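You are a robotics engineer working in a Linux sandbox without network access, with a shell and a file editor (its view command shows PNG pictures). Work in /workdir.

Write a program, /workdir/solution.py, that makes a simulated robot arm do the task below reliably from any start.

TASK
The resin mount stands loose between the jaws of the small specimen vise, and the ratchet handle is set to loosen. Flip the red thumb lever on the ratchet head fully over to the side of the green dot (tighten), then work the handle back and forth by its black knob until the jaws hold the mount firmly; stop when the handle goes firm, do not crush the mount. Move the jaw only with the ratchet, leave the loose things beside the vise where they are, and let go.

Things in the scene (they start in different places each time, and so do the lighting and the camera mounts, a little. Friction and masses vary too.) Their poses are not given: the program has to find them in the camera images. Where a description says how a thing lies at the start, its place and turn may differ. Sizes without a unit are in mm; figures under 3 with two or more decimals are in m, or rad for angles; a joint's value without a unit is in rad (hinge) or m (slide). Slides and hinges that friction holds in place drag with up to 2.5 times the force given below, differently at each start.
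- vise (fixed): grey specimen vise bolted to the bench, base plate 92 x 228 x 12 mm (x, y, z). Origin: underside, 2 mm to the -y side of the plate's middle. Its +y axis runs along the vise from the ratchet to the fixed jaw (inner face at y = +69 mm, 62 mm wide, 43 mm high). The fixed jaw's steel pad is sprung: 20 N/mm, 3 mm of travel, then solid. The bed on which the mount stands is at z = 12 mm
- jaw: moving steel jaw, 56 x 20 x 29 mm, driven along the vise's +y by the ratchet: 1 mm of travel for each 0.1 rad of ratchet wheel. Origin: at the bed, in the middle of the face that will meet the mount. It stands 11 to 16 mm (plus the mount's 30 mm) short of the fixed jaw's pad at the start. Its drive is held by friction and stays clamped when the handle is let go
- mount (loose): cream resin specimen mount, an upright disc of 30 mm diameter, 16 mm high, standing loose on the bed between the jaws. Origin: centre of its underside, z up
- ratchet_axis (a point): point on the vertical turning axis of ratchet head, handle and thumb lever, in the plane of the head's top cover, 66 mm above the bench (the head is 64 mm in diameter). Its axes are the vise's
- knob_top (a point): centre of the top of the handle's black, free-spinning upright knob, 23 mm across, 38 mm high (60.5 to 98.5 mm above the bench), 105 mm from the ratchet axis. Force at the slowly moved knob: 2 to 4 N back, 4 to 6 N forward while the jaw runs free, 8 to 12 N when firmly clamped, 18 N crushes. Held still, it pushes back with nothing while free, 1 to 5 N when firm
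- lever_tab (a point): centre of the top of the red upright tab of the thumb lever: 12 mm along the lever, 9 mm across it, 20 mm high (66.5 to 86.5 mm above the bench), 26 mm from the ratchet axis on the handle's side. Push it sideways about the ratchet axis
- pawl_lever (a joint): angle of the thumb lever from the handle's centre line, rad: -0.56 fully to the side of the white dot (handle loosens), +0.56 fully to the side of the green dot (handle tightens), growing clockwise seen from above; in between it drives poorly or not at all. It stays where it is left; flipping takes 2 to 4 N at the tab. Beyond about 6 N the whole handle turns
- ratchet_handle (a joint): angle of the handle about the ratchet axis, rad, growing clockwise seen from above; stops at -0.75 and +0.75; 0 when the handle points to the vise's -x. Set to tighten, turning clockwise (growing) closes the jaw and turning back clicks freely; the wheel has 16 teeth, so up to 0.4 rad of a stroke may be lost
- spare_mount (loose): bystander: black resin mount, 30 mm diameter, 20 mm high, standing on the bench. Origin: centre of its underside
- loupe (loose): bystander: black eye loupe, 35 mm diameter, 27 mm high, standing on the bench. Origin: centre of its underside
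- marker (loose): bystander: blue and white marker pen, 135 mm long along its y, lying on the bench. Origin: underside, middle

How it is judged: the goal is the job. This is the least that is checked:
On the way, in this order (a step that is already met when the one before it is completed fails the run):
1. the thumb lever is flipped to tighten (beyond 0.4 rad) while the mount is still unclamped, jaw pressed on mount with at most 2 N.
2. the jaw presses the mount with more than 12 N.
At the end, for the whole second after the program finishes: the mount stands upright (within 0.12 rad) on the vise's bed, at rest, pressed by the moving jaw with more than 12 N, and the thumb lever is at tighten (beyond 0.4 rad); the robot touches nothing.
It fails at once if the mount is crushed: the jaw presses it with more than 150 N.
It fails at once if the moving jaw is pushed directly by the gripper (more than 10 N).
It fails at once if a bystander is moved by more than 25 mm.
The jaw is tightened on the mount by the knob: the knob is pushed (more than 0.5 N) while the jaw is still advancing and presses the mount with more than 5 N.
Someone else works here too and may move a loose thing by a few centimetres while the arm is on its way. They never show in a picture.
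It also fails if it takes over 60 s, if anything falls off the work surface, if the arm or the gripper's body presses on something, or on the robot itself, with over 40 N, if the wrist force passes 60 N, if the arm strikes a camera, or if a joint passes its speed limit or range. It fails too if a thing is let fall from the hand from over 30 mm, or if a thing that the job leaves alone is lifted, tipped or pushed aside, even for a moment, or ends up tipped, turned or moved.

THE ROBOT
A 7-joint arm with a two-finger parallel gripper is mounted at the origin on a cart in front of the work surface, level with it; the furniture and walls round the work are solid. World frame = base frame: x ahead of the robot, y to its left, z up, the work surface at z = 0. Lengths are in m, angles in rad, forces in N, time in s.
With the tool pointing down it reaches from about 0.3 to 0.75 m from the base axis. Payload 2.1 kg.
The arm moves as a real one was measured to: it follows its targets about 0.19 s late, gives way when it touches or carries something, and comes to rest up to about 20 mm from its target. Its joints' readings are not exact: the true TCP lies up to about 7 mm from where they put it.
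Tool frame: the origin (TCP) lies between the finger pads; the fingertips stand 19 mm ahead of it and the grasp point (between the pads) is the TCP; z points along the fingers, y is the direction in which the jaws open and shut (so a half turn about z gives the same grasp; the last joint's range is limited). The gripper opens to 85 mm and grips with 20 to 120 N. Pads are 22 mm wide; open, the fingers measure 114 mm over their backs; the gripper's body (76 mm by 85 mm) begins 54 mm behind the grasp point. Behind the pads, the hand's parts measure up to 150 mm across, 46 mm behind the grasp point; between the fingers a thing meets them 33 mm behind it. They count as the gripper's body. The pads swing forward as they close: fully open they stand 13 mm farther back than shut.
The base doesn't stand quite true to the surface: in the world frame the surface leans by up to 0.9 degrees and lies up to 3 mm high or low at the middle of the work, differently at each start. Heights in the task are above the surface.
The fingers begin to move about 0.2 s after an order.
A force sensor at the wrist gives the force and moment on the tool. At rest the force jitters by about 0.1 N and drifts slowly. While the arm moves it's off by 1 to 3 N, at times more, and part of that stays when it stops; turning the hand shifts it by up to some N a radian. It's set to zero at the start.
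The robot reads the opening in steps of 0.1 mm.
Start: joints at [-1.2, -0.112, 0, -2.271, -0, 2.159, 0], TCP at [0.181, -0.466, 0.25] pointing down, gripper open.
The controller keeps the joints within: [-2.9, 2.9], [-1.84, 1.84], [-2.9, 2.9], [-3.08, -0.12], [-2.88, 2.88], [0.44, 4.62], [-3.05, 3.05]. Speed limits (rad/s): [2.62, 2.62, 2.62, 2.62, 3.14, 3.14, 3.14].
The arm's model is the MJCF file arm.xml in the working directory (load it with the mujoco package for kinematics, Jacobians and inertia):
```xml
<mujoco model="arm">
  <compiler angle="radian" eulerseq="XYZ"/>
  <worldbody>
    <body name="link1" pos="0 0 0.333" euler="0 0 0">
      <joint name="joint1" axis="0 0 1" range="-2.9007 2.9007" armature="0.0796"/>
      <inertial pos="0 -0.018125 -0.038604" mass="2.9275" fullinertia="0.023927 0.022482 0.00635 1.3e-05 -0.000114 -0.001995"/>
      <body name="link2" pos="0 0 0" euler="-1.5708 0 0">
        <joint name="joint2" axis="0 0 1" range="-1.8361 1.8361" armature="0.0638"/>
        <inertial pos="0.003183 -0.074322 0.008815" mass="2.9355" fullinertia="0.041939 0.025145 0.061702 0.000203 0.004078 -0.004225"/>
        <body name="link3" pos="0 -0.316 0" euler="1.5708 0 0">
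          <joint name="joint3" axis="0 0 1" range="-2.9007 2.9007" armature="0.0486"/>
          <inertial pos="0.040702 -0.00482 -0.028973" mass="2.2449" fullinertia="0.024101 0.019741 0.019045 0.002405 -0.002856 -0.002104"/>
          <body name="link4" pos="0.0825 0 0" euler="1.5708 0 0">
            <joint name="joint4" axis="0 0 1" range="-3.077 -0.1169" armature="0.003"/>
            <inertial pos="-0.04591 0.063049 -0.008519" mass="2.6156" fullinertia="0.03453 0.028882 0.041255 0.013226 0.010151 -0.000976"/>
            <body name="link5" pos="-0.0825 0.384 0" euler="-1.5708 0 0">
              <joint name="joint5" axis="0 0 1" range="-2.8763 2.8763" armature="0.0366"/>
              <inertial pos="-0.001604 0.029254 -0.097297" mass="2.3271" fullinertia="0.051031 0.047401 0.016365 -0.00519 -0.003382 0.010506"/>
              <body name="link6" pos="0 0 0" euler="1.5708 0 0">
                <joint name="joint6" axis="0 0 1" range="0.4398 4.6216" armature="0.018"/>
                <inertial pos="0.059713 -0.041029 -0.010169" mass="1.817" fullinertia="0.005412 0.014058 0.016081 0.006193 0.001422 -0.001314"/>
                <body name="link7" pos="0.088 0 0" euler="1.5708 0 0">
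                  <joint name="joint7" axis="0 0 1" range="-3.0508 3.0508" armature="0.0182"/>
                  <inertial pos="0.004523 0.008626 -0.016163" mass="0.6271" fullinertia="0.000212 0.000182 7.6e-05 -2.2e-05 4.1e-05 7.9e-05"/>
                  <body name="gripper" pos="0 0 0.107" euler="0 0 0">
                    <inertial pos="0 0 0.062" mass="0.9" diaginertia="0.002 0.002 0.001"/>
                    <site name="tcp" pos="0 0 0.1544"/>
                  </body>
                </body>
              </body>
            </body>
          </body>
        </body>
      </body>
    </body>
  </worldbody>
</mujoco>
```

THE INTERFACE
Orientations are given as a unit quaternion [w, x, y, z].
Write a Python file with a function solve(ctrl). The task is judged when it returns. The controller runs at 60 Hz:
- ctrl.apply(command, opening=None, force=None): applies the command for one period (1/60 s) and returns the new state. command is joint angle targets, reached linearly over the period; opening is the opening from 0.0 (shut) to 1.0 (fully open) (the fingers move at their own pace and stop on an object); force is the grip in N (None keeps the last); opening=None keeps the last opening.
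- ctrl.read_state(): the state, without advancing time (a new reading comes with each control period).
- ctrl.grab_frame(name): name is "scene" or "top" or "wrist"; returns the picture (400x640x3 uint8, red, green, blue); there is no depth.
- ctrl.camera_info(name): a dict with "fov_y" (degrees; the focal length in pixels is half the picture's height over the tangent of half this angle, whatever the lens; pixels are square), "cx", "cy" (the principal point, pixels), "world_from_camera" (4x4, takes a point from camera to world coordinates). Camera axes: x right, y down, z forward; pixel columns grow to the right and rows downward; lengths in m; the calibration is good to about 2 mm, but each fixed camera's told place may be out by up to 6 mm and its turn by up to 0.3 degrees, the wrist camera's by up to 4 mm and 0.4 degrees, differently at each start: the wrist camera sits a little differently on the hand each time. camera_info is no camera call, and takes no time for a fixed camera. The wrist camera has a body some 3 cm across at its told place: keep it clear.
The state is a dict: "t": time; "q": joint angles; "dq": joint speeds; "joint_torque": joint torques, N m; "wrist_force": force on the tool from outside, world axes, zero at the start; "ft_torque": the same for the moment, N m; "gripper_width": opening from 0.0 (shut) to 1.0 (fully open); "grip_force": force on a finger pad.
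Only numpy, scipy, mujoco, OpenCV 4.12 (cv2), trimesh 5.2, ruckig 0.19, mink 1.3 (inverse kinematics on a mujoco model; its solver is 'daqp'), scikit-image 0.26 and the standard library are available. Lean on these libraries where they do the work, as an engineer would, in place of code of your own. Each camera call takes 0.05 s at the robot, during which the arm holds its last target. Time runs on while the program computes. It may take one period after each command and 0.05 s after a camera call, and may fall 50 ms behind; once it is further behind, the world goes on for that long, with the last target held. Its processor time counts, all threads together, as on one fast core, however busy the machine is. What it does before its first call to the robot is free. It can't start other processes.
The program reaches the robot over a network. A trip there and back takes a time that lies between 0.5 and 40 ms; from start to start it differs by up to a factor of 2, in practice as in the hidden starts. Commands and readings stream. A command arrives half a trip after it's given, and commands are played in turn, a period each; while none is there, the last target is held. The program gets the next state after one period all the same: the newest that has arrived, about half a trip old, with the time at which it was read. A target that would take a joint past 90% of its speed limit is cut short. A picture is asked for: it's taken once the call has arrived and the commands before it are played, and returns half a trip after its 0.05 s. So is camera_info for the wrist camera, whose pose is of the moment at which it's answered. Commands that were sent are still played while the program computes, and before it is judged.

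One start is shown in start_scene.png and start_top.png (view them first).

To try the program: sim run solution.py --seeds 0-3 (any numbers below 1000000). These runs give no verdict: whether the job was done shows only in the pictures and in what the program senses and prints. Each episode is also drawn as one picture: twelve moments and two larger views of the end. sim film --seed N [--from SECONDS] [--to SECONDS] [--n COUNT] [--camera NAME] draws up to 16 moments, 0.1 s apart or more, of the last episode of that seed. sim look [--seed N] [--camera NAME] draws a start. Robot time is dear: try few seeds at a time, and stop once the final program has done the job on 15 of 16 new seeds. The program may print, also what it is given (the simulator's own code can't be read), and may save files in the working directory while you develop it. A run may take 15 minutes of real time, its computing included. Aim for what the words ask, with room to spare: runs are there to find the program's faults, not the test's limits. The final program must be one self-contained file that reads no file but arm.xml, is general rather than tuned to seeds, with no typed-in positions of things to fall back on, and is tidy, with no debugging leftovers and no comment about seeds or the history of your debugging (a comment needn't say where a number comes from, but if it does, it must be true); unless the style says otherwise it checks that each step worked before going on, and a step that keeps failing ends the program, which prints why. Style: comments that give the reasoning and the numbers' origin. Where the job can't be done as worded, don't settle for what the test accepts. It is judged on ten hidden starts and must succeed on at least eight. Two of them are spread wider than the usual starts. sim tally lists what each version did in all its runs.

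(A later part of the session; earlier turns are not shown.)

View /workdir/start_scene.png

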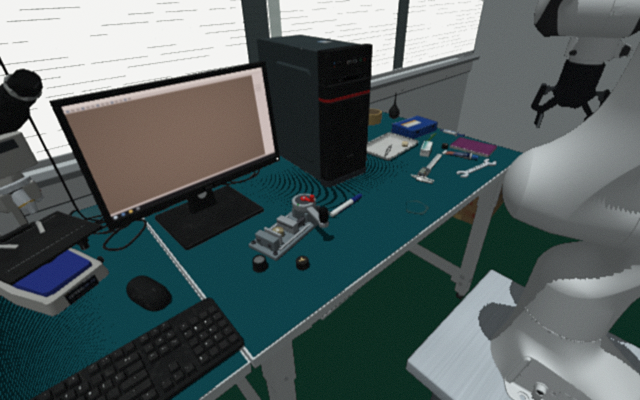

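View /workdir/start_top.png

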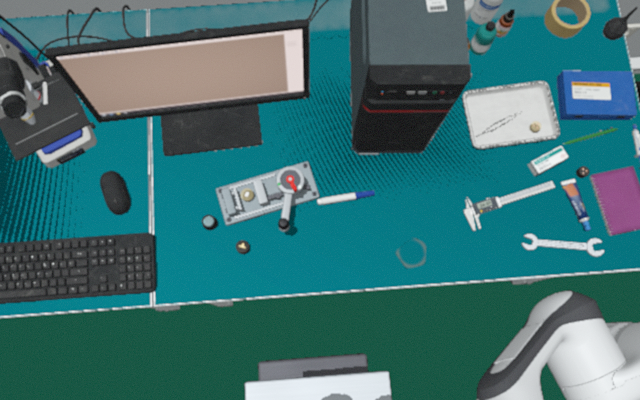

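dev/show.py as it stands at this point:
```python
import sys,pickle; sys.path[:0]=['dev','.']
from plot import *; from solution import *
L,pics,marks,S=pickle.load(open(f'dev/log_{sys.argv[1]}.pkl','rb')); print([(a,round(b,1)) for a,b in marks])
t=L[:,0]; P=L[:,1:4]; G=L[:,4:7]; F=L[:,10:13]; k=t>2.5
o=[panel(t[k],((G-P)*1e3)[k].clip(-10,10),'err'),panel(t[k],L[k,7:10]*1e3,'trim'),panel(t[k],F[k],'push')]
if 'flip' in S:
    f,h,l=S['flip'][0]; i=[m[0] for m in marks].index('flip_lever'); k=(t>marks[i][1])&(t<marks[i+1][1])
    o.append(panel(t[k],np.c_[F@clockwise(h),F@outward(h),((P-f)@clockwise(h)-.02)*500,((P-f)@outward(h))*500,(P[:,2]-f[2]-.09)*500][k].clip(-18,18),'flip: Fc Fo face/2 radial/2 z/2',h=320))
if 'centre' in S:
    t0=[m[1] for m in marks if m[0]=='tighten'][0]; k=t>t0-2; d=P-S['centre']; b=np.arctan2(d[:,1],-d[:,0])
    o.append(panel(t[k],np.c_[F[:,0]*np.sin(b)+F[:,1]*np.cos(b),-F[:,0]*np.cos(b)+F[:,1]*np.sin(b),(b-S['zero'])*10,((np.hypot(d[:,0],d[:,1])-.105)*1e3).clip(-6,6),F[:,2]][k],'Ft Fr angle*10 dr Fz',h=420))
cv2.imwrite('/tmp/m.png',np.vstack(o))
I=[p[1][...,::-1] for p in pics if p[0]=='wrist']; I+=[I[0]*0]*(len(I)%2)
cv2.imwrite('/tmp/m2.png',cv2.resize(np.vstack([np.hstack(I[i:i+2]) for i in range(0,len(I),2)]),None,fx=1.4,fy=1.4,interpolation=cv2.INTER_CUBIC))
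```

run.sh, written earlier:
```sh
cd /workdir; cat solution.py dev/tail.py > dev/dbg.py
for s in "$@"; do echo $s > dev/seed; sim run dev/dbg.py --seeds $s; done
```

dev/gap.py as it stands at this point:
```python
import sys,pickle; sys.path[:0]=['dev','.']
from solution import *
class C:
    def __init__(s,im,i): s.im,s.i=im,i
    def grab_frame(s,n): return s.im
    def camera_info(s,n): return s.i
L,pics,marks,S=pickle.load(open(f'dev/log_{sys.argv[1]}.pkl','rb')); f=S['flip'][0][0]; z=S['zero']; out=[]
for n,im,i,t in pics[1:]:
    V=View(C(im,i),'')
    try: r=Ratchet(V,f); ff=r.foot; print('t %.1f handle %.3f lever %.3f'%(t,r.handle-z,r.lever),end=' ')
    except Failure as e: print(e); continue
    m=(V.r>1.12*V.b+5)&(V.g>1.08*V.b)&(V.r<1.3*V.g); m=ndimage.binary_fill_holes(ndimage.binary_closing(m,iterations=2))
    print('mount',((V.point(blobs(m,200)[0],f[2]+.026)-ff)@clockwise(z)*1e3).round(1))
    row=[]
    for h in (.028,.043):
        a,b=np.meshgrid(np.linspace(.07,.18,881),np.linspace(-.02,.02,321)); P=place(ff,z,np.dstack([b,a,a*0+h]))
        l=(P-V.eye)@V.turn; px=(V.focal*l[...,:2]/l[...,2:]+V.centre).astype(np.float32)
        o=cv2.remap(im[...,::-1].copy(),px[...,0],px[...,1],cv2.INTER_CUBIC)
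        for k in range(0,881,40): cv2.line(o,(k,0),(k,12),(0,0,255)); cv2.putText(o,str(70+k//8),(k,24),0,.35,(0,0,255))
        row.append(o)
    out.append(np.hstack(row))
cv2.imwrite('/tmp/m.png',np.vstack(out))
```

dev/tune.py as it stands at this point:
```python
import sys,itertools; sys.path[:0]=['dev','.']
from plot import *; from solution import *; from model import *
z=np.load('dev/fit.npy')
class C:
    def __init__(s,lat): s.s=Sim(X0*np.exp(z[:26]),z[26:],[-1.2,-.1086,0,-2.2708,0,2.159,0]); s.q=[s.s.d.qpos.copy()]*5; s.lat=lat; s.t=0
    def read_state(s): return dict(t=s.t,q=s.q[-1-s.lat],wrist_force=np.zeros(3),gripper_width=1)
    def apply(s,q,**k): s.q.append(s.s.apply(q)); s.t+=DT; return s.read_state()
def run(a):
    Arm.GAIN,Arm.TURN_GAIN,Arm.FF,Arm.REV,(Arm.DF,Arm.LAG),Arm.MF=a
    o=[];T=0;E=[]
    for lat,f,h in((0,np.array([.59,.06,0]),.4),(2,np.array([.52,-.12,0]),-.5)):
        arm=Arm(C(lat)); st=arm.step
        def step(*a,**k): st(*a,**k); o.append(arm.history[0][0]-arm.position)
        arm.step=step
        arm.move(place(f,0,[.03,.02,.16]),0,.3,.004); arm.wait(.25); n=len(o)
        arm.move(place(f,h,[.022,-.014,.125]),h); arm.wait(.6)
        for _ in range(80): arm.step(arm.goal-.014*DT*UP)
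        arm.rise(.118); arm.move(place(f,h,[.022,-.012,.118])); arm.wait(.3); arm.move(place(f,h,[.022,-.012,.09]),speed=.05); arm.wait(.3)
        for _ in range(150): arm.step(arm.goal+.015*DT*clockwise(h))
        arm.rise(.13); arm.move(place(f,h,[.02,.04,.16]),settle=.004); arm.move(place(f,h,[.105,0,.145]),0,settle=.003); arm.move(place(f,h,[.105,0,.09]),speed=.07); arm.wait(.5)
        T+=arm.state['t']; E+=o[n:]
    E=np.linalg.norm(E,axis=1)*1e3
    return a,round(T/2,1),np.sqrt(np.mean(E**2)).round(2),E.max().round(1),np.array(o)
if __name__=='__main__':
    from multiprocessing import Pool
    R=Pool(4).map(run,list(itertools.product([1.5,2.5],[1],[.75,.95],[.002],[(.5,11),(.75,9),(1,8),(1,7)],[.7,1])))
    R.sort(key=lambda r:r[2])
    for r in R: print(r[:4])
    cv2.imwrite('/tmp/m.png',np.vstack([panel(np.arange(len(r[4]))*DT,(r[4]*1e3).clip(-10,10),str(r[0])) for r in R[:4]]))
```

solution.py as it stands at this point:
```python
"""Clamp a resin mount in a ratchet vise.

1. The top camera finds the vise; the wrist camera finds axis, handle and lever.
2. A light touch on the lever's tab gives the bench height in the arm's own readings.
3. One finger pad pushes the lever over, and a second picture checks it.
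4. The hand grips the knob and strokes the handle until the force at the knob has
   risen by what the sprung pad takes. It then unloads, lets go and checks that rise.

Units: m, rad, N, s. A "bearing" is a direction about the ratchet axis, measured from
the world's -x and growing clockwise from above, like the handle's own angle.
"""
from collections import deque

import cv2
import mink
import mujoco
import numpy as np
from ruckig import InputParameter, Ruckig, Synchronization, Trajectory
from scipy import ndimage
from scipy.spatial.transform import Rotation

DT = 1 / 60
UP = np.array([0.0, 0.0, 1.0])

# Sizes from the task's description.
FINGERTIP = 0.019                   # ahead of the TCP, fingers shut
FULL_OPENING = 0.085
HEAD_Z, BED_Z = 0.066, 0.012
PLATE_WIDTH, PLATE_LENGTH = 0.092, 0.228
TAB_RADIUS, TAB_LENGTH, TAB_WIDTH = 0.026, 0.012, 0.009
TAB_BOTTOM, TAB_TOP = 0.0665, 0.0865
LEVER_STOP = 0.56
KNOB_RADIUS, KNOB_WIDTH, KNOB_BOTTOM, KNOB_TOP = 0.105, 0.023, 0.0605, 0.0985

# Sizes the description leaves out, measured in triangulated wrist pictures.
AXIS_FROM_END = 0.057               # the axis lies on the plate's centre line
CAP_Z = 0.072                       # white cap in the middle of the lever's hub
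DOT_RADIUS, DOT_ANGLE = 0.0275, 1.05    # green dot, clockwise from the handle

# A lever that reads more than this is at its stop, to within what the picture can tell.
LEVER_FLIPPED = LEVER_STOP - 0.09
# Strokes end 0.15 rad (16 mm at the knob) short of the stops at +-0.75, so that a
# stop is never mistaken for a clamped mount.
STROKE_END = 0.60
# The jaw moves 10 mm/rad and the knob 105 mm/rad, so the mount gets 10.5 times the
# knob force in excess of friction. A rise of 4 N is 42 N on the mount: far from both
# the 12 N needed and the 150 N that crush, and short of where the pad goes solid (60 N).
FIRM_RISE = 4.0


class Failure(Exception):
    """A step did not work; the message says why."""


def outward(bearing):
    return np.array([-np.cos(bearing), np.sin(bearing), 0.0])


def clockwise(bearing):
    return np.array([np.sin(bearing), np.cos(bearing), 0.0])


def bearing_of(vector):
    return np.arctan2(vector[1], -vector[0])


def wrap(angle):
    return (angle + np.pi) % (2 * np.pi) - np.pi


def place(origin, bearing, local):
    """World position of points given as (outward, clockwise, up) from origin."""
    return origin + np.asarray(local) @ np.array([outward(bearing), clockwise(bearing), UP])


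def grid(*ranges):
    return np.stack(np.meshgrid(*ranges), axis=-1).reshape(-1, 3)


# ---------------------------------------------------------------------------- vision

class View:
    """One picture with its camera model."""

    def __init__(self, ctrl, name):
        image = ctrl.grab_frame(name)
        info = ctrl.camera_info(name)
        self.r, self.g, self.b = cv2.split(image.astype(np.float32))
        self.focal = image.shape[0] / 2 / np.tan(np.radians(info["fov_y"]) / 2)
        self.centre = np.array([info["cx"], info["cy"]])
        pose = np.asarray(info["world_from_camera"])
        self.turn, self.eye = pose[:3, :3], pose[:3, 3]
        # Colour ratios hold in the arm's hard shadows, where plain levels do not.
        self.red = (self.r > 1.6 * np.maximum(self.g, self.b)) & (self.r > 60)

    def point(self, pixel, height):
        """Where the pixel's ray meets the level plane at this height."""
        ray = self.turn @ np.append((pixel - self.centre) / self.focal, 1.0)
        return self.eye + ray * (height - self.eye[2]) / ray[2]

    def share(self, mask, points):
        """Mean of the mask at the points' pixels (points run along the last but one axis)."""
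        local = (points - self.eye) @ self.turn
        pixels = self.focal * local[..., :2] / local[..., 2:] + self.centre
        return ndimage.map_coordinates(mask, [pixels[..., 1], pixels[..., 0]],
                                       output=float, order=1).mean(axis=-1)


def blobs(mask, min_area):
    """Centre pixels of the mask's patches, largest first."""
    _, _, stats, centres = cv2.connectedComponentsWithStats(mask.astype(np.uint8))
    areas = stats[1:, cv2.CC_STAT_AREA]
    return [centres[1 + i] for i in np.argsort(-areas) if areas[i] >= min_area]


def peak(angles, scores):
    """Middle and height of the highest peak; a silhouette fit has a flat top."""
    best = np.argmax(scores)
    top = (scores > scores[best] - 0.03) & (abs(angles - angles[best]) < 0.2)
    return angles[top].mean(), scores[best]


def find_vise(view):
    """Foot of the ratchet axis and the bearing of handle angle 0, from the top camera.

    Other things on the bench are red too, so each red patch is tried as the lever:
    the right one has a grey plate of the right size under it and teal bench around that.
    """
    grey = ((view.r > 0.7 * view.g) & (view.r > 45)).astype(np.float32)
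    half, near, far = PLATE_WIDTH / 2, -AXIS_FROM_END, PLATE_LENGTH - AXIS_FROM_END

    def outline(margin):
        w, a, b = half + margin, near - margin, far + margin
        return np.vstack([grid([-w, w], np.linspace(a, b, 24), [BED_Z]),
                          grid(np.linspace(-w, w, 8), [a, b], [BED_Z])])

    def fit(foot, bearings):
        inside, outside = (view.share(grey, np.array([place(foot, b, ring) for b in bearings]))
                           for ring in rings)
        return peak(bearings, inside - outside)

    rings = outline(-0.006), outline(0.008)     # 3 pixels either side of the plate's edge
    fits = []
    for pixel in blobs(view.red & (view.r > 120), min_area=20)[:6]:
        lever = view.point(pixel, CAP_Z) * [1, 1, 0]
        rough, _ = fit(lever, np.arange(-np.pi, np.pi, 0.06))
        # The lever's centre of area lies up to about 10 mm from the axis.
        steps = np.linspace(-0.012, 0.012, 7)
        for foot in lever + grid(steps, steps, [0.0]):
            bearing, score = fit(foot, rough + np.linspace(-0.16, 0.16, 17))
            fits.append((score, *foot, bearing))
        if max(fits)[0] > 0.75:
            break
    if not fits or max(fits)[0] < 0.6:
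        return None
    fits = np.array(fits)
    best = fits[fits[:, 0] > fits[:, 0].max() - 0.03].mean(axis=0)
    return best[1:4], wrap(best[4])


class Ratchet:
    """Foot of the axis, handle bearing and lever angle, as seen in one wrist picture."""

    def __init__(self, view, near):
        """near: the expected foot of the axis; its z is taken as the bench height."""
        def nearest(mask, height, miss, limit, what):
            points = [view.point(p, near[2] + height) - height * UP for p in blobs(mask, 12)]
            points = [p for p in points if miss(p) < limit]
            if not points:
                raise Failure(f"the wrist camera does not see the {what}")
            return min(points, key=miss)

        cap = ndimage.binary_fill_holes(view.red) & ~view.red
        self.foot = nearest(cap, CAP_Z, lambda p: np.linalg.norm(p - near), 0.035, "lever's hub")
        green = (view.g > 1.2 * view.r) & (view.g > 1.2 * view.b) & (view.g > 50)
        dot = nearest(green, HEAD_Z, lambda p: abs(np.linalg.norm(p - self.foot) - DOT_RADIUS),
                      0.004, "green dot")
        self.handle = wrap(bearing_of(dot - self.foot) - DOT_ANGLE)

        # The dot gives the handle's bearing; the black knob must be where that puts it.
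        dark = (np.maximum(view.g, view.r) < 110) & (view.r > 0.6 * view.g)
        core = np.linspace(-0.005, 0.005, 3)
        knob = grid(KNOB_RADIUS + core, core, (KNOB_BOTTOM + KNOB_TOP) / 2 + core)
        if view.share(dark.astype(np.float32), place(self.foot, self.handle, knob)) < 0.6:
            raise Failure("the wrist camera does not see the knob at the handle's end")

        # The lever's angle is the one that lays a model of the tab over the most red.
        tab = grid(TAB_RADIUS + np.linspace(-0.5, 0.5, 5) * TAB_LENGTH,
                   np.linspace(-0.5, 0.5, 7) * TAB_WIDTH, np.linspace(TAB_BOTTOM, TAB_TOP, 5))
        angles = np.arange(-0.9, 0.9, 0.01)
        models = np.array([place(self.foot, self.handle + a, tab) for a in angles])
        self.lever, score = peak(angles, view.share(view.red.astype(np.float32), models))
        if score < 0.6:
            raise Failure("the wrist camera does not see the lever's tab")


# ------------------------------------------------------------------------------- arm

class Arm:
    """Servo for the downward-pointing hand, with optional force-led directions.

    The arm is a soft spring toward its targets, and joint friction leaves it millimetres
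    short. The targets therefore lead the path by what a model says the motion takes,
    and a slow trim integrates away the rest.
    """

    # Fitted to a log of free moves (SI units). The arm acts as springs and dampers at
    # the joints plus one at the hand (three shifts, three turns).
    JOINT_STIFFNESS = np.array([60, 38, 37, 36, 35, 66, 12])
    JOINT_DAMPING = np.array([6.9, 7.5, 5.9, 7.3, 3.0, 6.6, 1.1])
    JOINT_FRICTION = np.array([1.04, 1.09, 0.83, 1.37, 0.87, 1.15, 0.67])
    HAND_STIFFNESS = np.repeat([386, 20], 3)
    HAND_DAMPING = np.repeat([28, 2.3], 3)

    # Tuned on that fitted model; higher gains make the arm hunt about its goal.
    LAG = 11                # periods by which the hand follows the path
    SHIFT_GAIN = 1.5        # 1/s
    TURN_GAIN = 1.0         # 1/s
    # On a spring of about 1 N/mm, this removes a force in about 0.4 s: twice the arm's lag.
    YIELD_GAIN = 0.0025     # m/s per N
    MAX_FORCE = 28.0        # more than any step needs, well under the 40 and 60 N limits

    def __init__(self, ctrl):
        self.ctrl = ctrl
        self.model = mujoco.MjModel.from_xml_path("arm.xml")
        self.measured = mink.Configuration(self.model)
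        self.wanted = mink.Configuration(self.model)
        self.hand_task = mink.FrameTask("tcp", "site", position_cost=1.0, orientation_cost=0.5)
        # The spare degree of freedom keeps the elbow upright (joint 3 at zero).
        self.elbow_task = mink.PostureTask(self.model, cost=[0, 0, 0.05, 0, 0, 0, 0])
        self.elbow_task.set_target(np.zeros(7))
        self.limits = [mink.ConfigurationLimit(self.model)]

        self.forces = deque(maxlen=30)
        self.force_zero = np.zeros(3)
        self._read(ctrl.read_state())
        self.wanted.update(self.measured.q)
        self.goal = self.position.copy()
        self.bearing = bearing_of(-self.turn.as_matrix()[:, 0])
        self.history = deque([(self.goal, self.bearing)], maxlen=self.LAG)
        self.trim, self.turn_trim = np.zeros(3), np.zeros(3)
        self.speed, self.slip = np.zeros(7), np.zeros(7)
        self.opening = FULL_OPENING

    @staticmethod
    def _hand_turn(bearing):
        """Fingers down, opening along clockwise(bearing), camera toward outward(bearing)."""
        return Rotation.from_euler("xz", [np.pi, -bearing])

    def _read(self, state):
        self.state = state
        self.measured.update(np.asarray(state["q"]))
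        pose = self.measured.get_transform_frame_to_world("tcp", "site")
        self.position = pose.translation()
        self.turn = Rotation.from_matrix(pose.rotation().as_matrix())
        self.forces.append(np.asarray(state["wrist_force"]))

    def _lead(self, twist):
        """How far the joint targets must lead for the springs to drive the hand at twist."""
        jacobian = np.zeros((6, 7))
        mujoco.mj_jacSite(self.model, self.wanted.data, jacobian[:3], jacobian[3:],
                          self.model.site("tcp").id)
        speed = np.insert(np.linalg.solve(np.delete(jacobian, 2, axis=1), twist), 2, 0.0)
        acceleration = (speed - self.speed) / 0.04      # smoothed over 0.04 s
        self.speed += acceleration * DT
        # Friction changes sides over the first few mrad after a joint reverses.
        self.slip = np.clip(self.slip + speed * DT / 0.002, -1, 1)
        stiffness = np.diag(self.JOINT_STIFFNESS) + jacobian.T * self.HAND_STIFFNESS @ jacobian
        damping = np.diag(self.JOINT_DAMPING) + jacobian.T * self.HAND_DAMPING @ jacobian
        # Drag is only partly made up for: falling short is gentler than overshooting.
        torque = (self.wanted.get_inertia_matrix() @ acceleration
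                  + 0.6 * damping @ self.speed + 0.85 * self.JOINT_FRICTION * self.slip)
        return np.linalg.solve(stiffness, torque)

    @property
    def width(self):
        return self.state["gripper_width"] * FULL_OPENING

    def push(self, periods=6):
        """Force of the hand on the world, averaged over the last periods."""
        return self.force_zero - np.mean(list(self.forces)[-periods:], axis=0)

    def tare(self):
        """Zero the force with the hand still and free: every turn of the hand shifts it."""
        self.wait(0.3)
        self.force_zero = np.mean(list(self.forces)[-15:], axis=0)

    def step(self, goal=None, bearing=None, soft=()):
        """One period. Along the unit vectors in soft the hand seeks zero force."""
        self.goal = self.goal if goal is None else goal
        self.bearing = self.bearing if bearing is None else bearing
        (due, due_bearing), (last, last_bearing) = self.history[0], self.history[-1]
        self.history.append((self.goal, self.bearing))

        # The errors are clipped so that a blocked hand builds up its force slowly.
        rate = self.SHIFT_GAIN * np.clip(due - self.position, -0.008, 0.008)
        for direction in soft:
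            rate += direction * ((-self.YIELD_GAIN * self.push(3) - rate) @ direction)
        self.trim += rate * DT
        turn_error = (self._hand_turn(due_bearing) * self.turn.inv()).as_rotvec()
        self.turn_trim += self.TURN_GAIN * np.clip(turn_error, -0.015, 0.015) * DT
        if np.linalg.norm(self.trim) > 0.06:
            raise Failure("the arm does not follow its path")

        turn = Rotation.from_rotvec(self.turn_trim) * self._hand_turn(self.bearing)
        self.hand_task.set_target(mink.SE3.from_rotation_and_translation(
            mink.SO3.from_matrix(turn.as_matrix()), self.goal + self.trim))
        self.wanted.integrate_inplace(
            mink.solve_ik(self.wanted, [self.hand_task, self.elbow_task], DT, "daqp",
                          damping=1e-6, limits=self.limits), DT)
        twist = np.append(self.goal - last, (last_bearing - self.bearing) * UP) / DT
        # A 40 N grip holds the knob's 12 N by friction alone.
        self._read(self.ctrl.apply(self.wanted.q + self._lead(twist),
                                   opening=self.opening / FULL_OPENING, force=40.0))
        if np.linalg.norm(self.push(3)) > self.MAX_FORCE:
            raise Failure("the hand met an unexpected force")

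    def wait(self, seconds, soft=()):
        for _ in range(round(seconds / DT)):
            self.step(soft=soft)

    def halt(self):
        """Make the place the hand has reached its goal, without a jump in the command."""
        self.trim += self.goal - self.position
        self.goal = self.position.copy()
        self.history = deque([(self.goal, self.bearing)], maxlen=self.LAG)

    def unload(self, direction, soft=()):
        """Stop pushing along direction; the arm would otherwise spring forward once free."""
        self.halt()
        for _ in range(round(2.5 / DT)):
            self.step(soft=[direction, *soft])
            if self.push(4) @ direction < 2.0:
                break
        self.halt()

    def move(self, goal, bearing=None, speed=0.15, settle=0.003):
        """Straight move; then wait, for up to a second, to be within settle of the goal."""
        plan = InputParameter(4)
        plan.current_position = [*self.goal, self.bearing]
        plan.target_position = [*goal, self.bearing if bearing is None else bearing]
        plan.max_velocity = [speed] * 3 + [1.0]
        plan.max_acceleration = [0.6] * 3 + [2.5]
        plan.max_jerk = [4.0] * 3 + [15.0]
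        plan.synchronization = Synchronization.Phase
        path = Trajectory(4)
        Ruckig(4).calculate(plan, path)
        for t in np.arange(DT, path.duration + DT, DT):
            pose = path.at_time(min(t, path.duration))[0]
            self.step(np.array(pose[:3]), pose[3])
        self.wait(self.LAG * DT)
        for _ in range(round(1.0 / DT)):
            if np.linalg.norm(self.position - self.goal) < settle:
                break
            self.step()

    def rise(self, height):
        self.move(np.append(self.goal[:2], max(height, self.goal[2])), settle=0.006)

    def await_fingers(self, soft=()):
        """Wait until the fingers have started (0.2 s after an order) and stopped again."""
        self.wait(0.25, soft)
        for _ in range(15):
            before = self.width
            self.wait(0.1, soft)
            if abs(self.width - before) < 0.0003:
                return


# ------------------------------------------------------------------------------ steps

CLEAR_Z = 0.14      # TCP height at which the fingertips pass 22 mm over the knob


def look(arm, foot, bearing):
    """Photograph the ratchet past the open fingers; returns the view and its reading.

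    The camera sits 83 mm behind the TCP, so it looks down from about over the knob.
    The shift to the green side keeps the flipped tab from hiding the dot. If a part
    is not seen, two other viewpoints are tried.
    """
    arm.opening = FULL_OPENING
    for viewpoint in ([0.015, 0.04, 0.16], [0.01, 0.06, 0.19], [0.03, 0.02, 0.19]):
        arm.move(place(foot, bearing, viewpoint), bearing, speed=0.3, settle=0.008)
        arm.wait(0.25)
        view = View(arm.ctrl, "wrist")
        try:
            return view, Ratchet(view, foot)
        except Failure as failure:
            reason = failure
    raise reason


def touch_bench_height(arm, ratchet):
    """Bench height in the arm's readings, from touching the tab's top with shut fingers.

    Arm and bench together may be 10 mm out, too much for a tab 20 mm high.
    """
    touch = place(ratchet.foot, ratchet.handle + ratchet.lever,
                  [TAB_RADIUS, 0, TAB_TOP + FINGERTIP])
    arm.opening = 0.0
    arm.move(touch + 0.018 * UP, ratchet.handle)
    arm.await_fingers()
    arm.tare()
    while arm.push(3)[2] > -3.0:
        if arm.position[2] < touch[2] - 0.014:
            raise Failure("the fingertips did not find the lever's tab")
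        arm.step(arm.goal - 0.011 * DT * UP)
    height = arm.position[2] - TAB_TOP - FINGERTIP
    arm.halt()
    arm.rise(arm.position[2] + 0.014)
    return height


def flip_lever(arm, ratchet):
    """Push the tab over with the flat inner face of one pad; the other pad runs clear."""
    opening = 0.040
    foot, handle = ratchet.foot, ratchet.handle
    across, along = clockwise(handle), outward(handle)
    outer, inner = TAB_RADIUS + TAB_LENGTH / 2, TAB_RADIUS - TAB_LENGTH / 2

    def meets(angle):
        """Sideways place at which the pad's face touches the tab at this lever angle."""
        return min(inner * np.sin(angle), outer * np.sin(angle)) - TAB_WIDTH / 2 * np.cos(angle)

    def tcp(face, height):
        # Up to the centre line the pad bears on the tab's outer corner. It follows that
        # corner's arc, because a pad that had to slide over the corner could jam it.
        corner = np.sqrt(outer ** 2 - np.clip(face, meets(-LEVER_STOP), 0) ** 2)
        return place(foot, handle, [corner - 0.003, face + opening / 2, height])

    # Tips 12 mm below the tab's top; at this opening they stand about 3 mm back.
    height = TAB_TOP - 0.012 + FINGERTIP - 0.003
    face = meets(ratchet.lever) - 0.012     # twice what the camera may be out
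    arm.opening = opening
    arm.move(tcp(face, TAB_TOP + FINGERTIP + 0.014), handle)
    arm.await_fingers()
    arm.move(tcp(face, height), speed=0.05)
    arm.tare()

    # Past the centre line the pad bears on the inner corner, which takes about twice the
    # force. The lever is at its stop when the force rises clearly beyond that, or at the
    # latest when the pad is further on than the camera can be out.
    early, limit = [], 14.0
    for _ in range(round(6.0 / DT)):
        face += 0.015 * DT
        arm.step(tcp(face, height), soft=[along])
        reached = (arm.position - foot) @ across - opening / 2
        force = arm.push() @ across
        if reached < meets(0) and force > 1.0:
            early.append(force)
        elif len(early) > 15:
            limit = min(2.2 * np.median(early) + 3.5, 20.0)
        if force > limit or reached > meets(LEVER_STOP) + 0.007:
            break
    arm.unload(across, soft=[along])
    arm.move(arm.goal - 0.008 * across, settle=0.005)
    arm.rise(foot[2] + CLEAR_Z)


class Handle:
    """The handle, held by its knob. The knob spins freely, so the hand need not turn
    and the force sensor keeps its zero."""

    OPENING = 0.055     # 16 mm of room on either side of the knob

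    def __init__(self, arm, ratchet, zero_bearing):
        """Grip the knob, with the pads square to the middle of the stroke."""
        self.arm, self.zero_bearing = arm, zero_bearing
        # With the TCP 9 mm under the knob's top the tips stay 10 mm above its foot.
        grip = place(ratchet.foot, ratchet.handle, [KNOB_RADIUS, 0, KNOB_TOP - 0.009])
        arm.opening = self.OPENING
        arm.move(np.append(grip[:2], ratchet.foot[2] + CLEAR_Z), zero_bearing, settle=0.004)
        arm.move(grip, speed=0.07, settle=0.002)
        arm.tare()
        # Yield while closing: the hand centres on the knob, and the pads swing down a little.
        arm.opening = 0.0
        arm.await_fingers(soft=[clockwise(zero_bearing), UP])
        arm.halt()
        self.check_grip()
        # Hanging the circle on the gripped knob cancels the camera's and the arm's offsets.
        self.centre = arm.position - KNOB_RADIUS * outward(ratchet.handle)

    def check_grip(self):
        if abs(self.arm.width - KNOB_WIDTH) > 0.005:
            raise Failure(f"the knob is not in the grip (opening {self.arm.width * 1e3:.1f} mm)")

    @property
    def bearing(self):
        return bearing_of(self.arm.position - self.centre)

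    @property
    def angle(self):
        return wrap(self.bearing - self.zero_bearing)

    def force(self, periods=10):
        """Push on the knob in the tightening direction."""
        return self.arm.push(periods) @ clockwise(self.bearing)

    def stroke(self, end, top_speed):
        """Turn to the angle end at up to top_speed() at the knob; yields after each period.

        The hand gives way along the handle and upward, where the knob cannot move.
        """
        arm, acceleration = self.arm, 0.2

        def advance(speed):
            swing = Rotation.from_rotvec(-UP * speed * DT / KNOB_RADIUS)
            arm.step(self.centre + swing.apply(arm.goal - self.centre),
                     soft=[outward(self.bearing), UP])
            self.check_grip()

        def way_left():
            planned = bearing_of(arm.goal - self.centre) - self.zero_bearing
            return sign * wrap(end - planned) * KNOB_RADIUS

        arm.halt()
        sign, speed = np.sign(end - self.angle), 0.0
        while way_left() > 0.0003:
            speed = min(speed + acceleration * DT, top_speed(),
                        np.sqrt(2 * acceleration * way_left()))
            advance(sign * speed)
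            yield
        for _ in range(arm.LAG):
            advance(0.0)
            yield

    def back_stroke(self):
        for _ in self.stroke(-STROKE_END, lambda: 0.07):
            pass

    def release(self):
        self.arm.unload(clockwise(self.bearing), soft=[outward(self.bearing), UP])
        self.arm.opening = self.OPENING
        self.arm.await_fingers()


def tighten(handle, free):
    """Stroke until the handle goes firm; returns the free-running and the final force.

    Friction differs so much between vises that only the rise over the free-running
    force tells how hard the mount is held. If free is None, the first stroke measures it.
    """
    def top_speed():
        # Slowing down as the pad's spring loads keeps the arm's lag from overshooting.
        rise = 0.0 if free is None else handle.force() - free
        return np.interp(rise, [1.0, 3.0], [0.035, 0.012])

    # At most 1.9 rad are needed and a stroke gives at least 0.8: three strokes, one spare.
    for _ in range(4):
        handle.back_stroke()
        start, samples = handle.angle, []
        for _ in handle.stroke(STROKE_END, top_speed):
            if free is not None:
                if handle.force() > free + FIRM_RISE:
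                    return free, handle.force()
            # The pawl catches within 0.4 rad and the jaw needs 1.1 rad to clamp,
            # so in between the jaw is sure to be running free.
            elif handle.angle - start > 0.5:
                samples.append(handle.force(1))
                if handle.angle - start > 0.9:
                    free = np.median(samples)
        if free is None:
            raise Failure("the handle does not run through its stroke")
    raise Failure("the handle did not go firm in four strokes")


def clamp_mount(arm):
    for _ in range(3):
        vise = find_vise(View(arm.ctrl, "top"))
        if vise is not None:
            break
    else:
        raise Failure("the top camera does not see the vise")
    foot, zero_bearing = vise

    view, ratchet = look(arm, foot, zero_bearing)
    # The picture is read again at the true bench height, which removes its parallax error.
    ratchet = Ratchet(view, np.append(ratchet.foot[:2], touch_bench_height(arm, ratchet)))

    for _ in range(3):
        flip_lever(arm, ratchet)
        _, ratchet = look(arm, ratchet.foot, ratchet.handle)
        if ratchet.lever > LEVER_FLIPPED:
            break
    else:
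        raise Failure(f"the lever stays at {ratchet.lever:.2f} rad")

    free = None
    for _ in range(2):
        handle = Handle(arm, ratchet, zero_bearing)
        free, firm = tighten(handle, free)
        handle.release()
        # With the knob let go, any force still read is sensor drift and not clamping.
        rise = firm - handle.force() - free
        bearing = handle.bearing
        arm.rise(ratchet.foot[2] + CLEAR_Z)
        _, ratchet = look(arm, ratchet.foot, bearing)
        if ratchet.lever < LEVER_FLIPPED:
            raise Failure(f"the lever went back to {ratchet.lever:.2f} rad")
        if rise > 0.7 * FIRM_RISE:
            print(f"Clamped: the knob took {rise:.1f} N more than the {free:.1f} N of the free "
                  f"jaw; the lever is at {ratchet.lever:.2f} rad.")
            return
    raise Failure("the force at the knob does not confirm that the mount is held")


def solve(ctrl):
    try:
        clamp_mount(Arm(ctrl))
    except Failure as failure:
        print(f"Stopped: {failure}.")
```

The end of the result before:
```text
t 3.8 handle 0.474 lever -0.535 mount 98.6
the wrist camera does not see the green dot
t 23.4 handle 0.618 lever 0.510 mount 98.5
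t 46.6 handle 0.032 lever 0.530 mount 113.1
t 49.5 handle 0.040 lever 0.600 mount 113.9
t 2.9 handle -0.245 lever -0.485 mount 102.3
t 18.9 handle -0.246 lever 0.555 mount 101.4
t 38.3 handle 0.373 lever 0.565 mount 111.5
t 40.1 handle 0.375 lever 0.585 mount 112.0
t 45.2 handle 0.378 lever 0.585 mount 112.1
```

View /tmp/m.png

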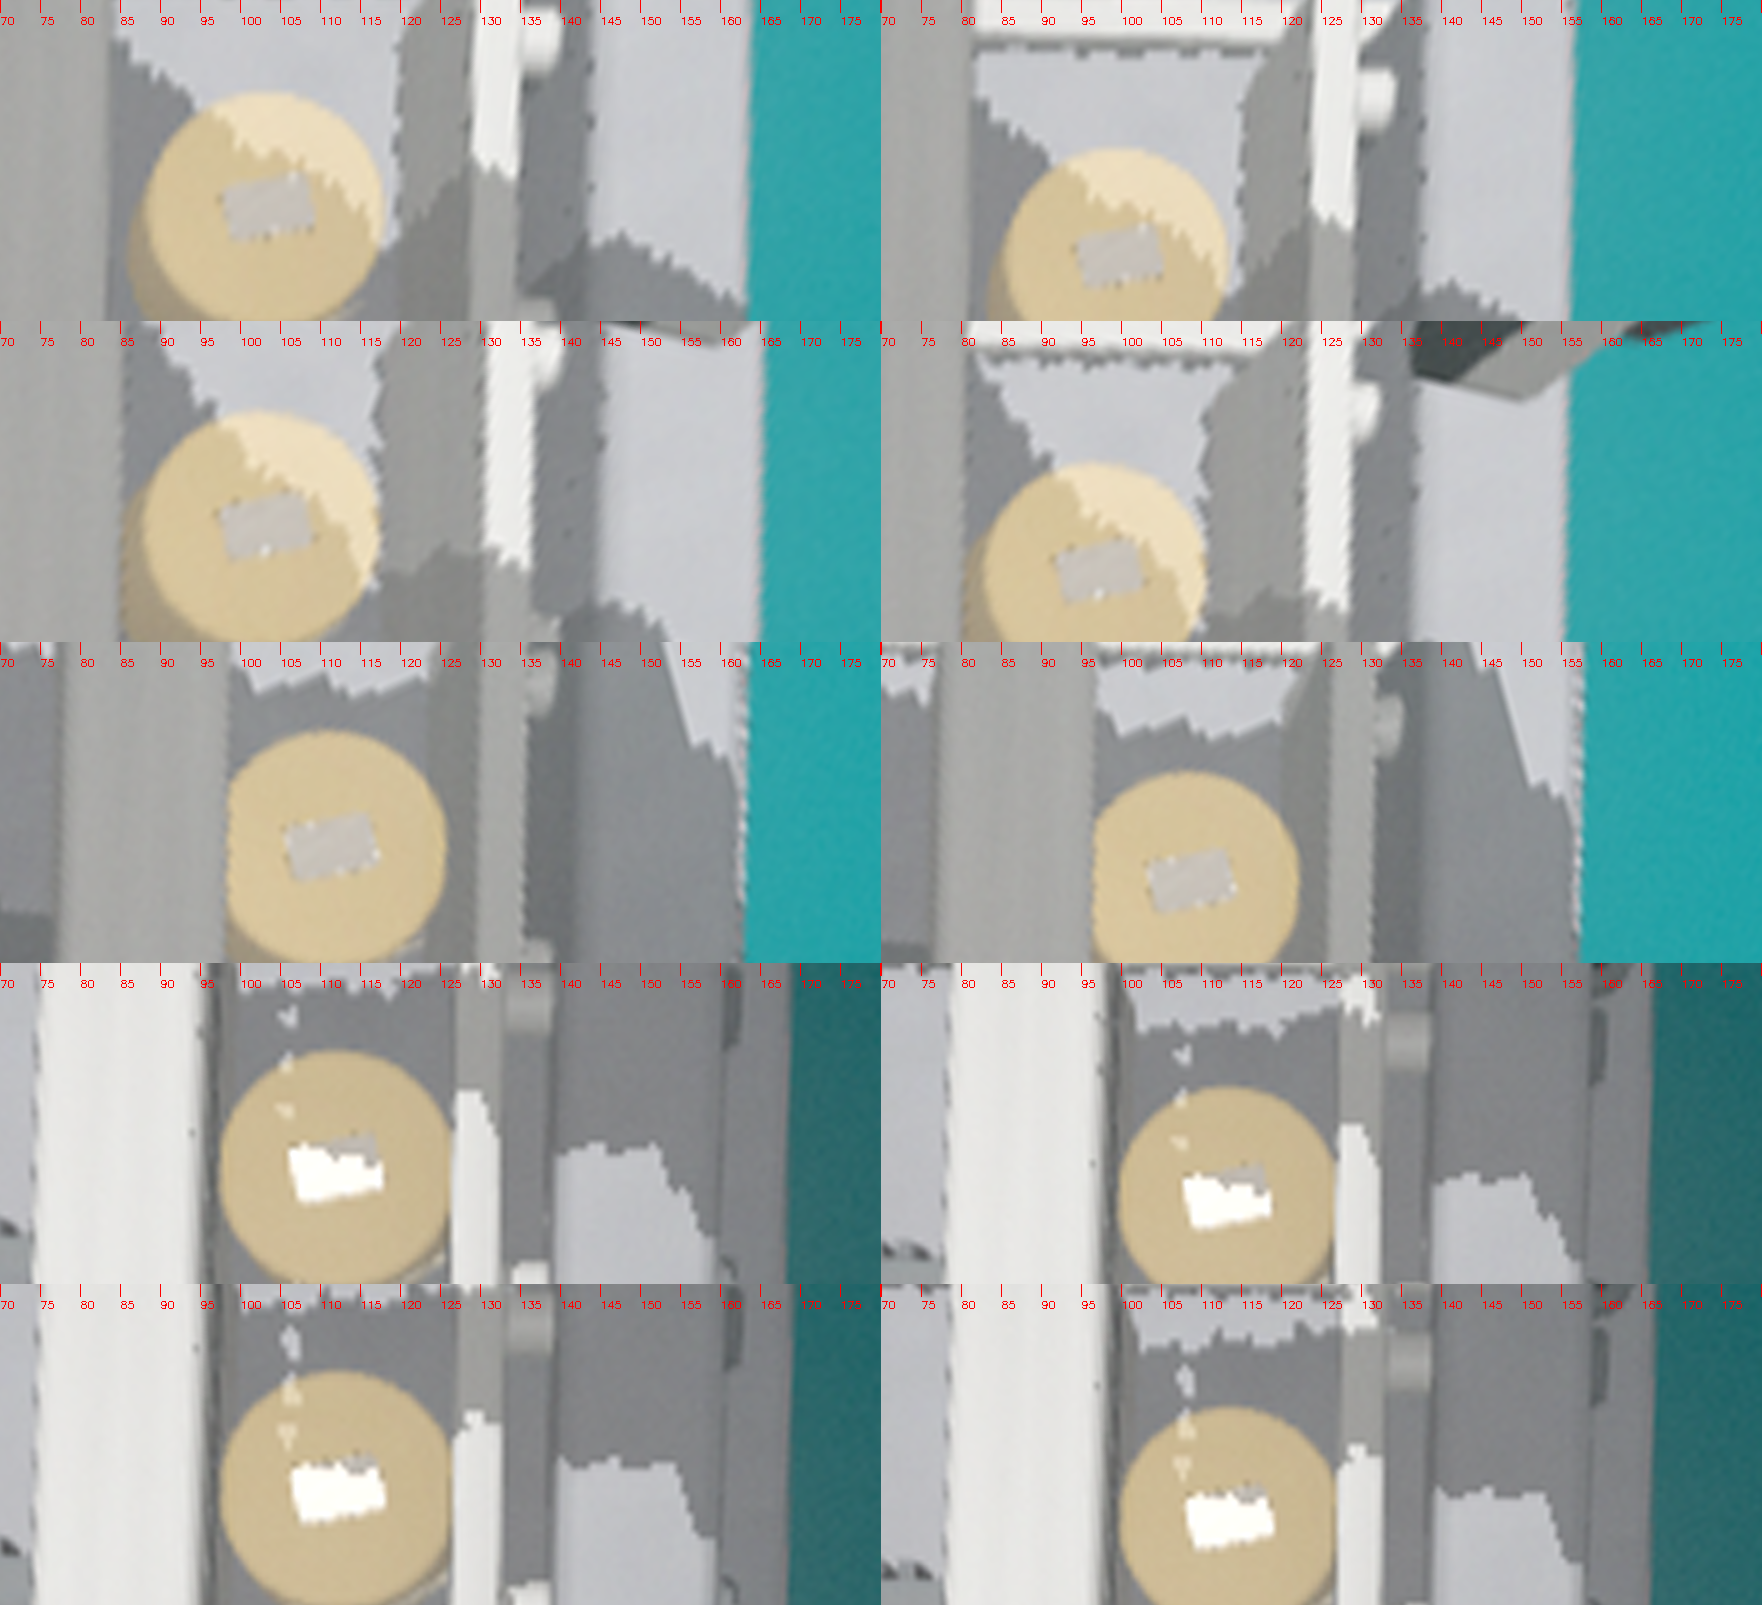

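```bash
cd /workdir; python - <<'E'
s=open('solution.py').read()
def rep(a,b):
    global s
    assert s.count(a)==1,a
    s=s.replace(a,b)
rep('''def outward(bearing):''','''class Miss(Failure):
    """The hand missed what it reached for; a fresh look and another try may do."""


def outward(bearing):''')
rep('''    def move(self, goal, bearing=None, speed=0.15, settle=0.003):
        """Straight move; then wait, for up to a second, to be within settle of the goal."""
''','''    def move(self, goal, bearing=None, speed=0.15, settle=0.003, guard=np.inf):
        """Straight move; then wait, for up to a second, to be within settle of the goal.

        Pressing down with more than guard on the way means a finger landed on something.
        """
''')
rep('''        for t in np.arange(DT, path.duration + DT, DT):
            pose = path.at_time(min(t, path.duration))[0]
            self.step(np.array(pose[:3]), pose[3])
        self.wait(self.LAG * DT)
        for _ in range(round(1.0 / DT)):
            if np.linalg.norm(self.position - self.goal) < settle:
                break
            self.step()

    def rise(self, height):
        self.move(np.append(self.goal[:2], max(height, self.goal[2])), settle=0.006)
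''','''        arrival = path.duration + self.LAG * DT
        for t in np.arange(DT, arrival + 1.0, DT):
            pose = path.at_time(min(t, path.duration))[0]
            self.step(np.array(pose[:3]), pose[3])
            if self.push(3)[2] < -guard:
                raise Miss("a finger landed on something")
            if t > arrival and np.linalg.norm(self.position - self.goal) < settle:
                break

    def lower(self, goal):
        """Go down beside or around a part, and zero the force there."""
        self.tare()
        self.move(goal, speed=0.05, settle=0.002, guard=5.0)
        self.tare()

    def rise(self, height):
        self.move(np.append(self.goal[:2], max(height, self.goal[2])), settle=0.008)
''')
rep('raise Failure("the fingertips did not find','raise Miss("the fingertips did not find')
rep('raise Failure(f"the knob is not in','raise Miss(f"the knob is not in')
rep("    opening = 0.040\n","    opening = 0.048\n")
rep("they stand about 3 mm back.\n    height = TAB_TOP - 0.012 + FINGERTIP - 0.003","they stand about 4 mm back.\n    height = TAB_TOP - 0.012 + FINGERTIP - 0.004")
rep("- 0.012     # twice what the camera may be out","- 0.015     # camera and servo may each be 5 mm out")
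rep('''    arm.move(tcp(face, height), speed=0.05)
    arm.tare()
''','''    arm.lower(tcp(face, height))
''')
rep("    early, limit = [], 14.0\n","    early, limit, force = [], 14.0, 0.0\n")
rep("        arm.step(tcp(face, height), soft=[along])","        arm.step(tcp(face, height), soft=[along] if force > 1.0 else [])")
rep('''        arm.move(grip, speed=0.07, settle=0.002)
        arm.tare()
''','''        arm.lower(grip)
''')
a=s.index("def clamp_mount(arm):"); b=s.index("def solve(ctrl)")
s=s[:a]+'''class Job:
    """The steps in order. Each ends with a look, so self.ratchet is always fresh."""

    def __init__(self, arm):
        self.arm = arm
        self.free = None        # knob force with the jaw running free

    def run(self):
        for _ in range(3):
            vise = find_vise(View(self.arm.ctrl, "top"))
            if vise is not None:
                break
        else:
            raise Failure("the top camera does not see the vise")
        foot, self.zero_bearing = vise
        self.view, self.ratchet = look(self.arm, foot, self.zero_bearing)
        for step in (self.find_height, self.set_lever, self.clamp):
            self.attempt(step)

    def attempt(self, step):
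        for _ in range(3):
            try:
                return step()
            except Miss as miss:
                print(f"Missed: {miss}.")
                self.arm.unload(-UP, soft=[outward(0), clockwise(0)])
                self.arm.opening = max(self.arm.opening, Handle.OPENING)
                self.arm.await_fingers()
                self.back_off(self.ratchet.handle)
        raise Failure("the same step missed three times")

    def back_off(self, bearing):
        """Rise clear of the knob and look again."""
        self.arm.rise(self.ratchet.foot[2] + CLEAR_Z)
        self.view, self.ratchet = look(self.arm, self.ratchet.foot, bearing)

    def find_height(self):
        height = touch_bench_height(self.arm, self.ratchet)
        # Reading the picture again at the true height removes its parallax error.
        self.ratchet = Ratchet(self.view, np.append(self.ratchet.foot[:2], height))

    def set_lever(self):
        flip_lever(self.arm, self.ratchet)
        self.back_off(self.ratchet.handle)
        if self.ratchet.lever < LEVER_FLIPPED:
            raise Miss(f"the lever went only to {self.ratchet.lever:.2f} rad")

    def clamp(self):
        handle = Handle(self.arm, self.ratchet, self.zero_bearing)
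        self.free, firm = tighten(handle, self.free)
        handle.release()
        # With the knob let go, any force still read is sensor drift and not clamping.
        rise = firm - handle.force() - self.free
        self.back_off(handle.bearing)
        if self.ratchet.lever < LEVER_FLIPPED:
            raise Failure(f"the lever went back to {self.ratchet.lever:.2f} rad")
        if rise < 0.7 * FIRM_RISE:
            raise Miss(f"the force at the knob rose by only {rise:.1f} N")
        print(f"Clamped: the knob took {rise:.1f} N more than the {self.free:.1f} N of the free "
              f"jaw; the lever is at {self.ratchet.lever:.2f} rad.")


'''+s[b:]
rep("clamp_mount(Arm(ctrl))","Job(Arm(ctrl)).run()")
rep("    arm.move(arm.goal - 0.008 * across, settle=0.005)\n    arm.rise(foot[2] + CLEAR_Z)\n","    arm.move(arm.goal - 0.008 * across, settle=0.007)\n")
open('solution.py','w').write(s)
s=open('dev/tail.py').read()
s=s.replace("        def grab_frame(s,n):","        def apply(s,q,**k):\n            r=ctrl.apply(q,**k); _S.setdefault('q',[]).append(np.r_[r['t'],q,r['q']]); return r\n        def grab_frame(s,n):")
open('dev/tail.py','w').write(s)
E
rm dev/inspect; bash dev/run.sh 5 8 15; python dev/show.py 5; for s in 5 8 15; do python dev/gap.py $s; done;  python dev/show.py 5
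```

View /tmp/m.png

```text
seed 5: ran (52.03 s)
  peaks (forces smoothed over 0.04 s; joint_speed as a share of its limit): {'wrist_N': 10.75, 'joint_speed': 0.33}
  printed:
      look t=3.5 [ 0.5101 -0.1764  0.    ] handle 0.400 lever -0.530
      bench -0.0004
      look t=23.3 [ 0.5103 -0.1765 -0.0004] handle 0.707 lever 0.520
      look t=50.7 [ 0.5106 -0.1765 -0.0004] handle 0.180 lever 0.560
    Clamped: the knob took 4.0 N more than the 5.0 N of the free jaw; the lever is at 0.56 rad.
seed 5 drawn, picture: /workdir/pics/film_6_5.png
1 run
seed 8: ran (39.68 s)
  peaks (forces smoothed over 0.04 s; joint_speed as a share of its limit): {'wrist_N': 10.22, 'joint_speed': 0.32}
  printed:
      look t=2.9 [0.6192 0.0286 0.    ] handle -0.563 lever -0.525
      bench 0.0026
      look t=18.3 [0.6176 0.0292 0.0026] handle -0.559 lever 0.550
      look t=38.3 [0.6173 0.0273 0.0026] handle 0.197 lever 0.550
    Clamped: the knob took 4.0 N more than the 5.9 N of the free jaw; the lever is at 0.55 rad.
seed 8 drawn, picture: /workdir/pics/film_7_8.png
1 run
seed 15: ran (42.03 s, 0.05 s of it while the program computed)
  peaks (forces smoothed over 0.04 s; joint_speed as a share of its limit): {'wrist_N': 12.25, 'joint_speed': 0.33}
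  printed:
      look t=3.2 [0.5149 0.0858 0.    ] handle 0.721 lever -0.510
      bench 0.0011
      look t=19.5 [0.5121 0.0858 0.0011] handle 0.716 lever 0.545
      look t=40.7 [0.5119 0.0856 0.0011] handle 0.730 lever 0.550
    Clamped: the knob took 3.9 N more than the 5.9 N of the free jaw; the lever is at 0.55 rad.
seed 15 drawn, picture: /workdir/pics/film_8_15.png
1 run
[('look', 0), ('touch_bench_height', 3.5), ('flip_lever', 9.0), ('look', 20.1), ('__init__', 23.3), ('tighten', 27.0), ('release', 44.1), ('look', 48.1)]
the wrist camera does not see the knob at the handle's end
t 3.5 handle 0.252 lever -0.530 mount 102.2
the wrist camera does not see the knob at the handle's end
the wrist camera does not see the knob at the handle's end
t 23.3 handle 0.559 lever 0.520 mount 102.0
the wrist camera does not see the knob at the handle's end
t 50.7 handle 0.032 lever 0.560 mount 111.6
t 2.9 handle -0.338 lever -0.505 mount 132.2
t 18.3 handle -0.335 lever 0.550 mount 102.3
t 38.3 handle 0.421 lever 0.550 mount 132.9
t 3.2 handle 0.411 lever -0.510 mount 104.4
t 19.5 handle 0.406 lever 0.545 mount 104.5
t 40.7 handle 0.420 lever 0.550 mount 114.0
[('look', 0), ('touch_bench_height', 3.5), ('flip_lever', 9.0), ('look', 20.1), ('__init__', 23.3), ('tighten', 27.0), ('release', 44.1), ('look', 48.1)]
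```

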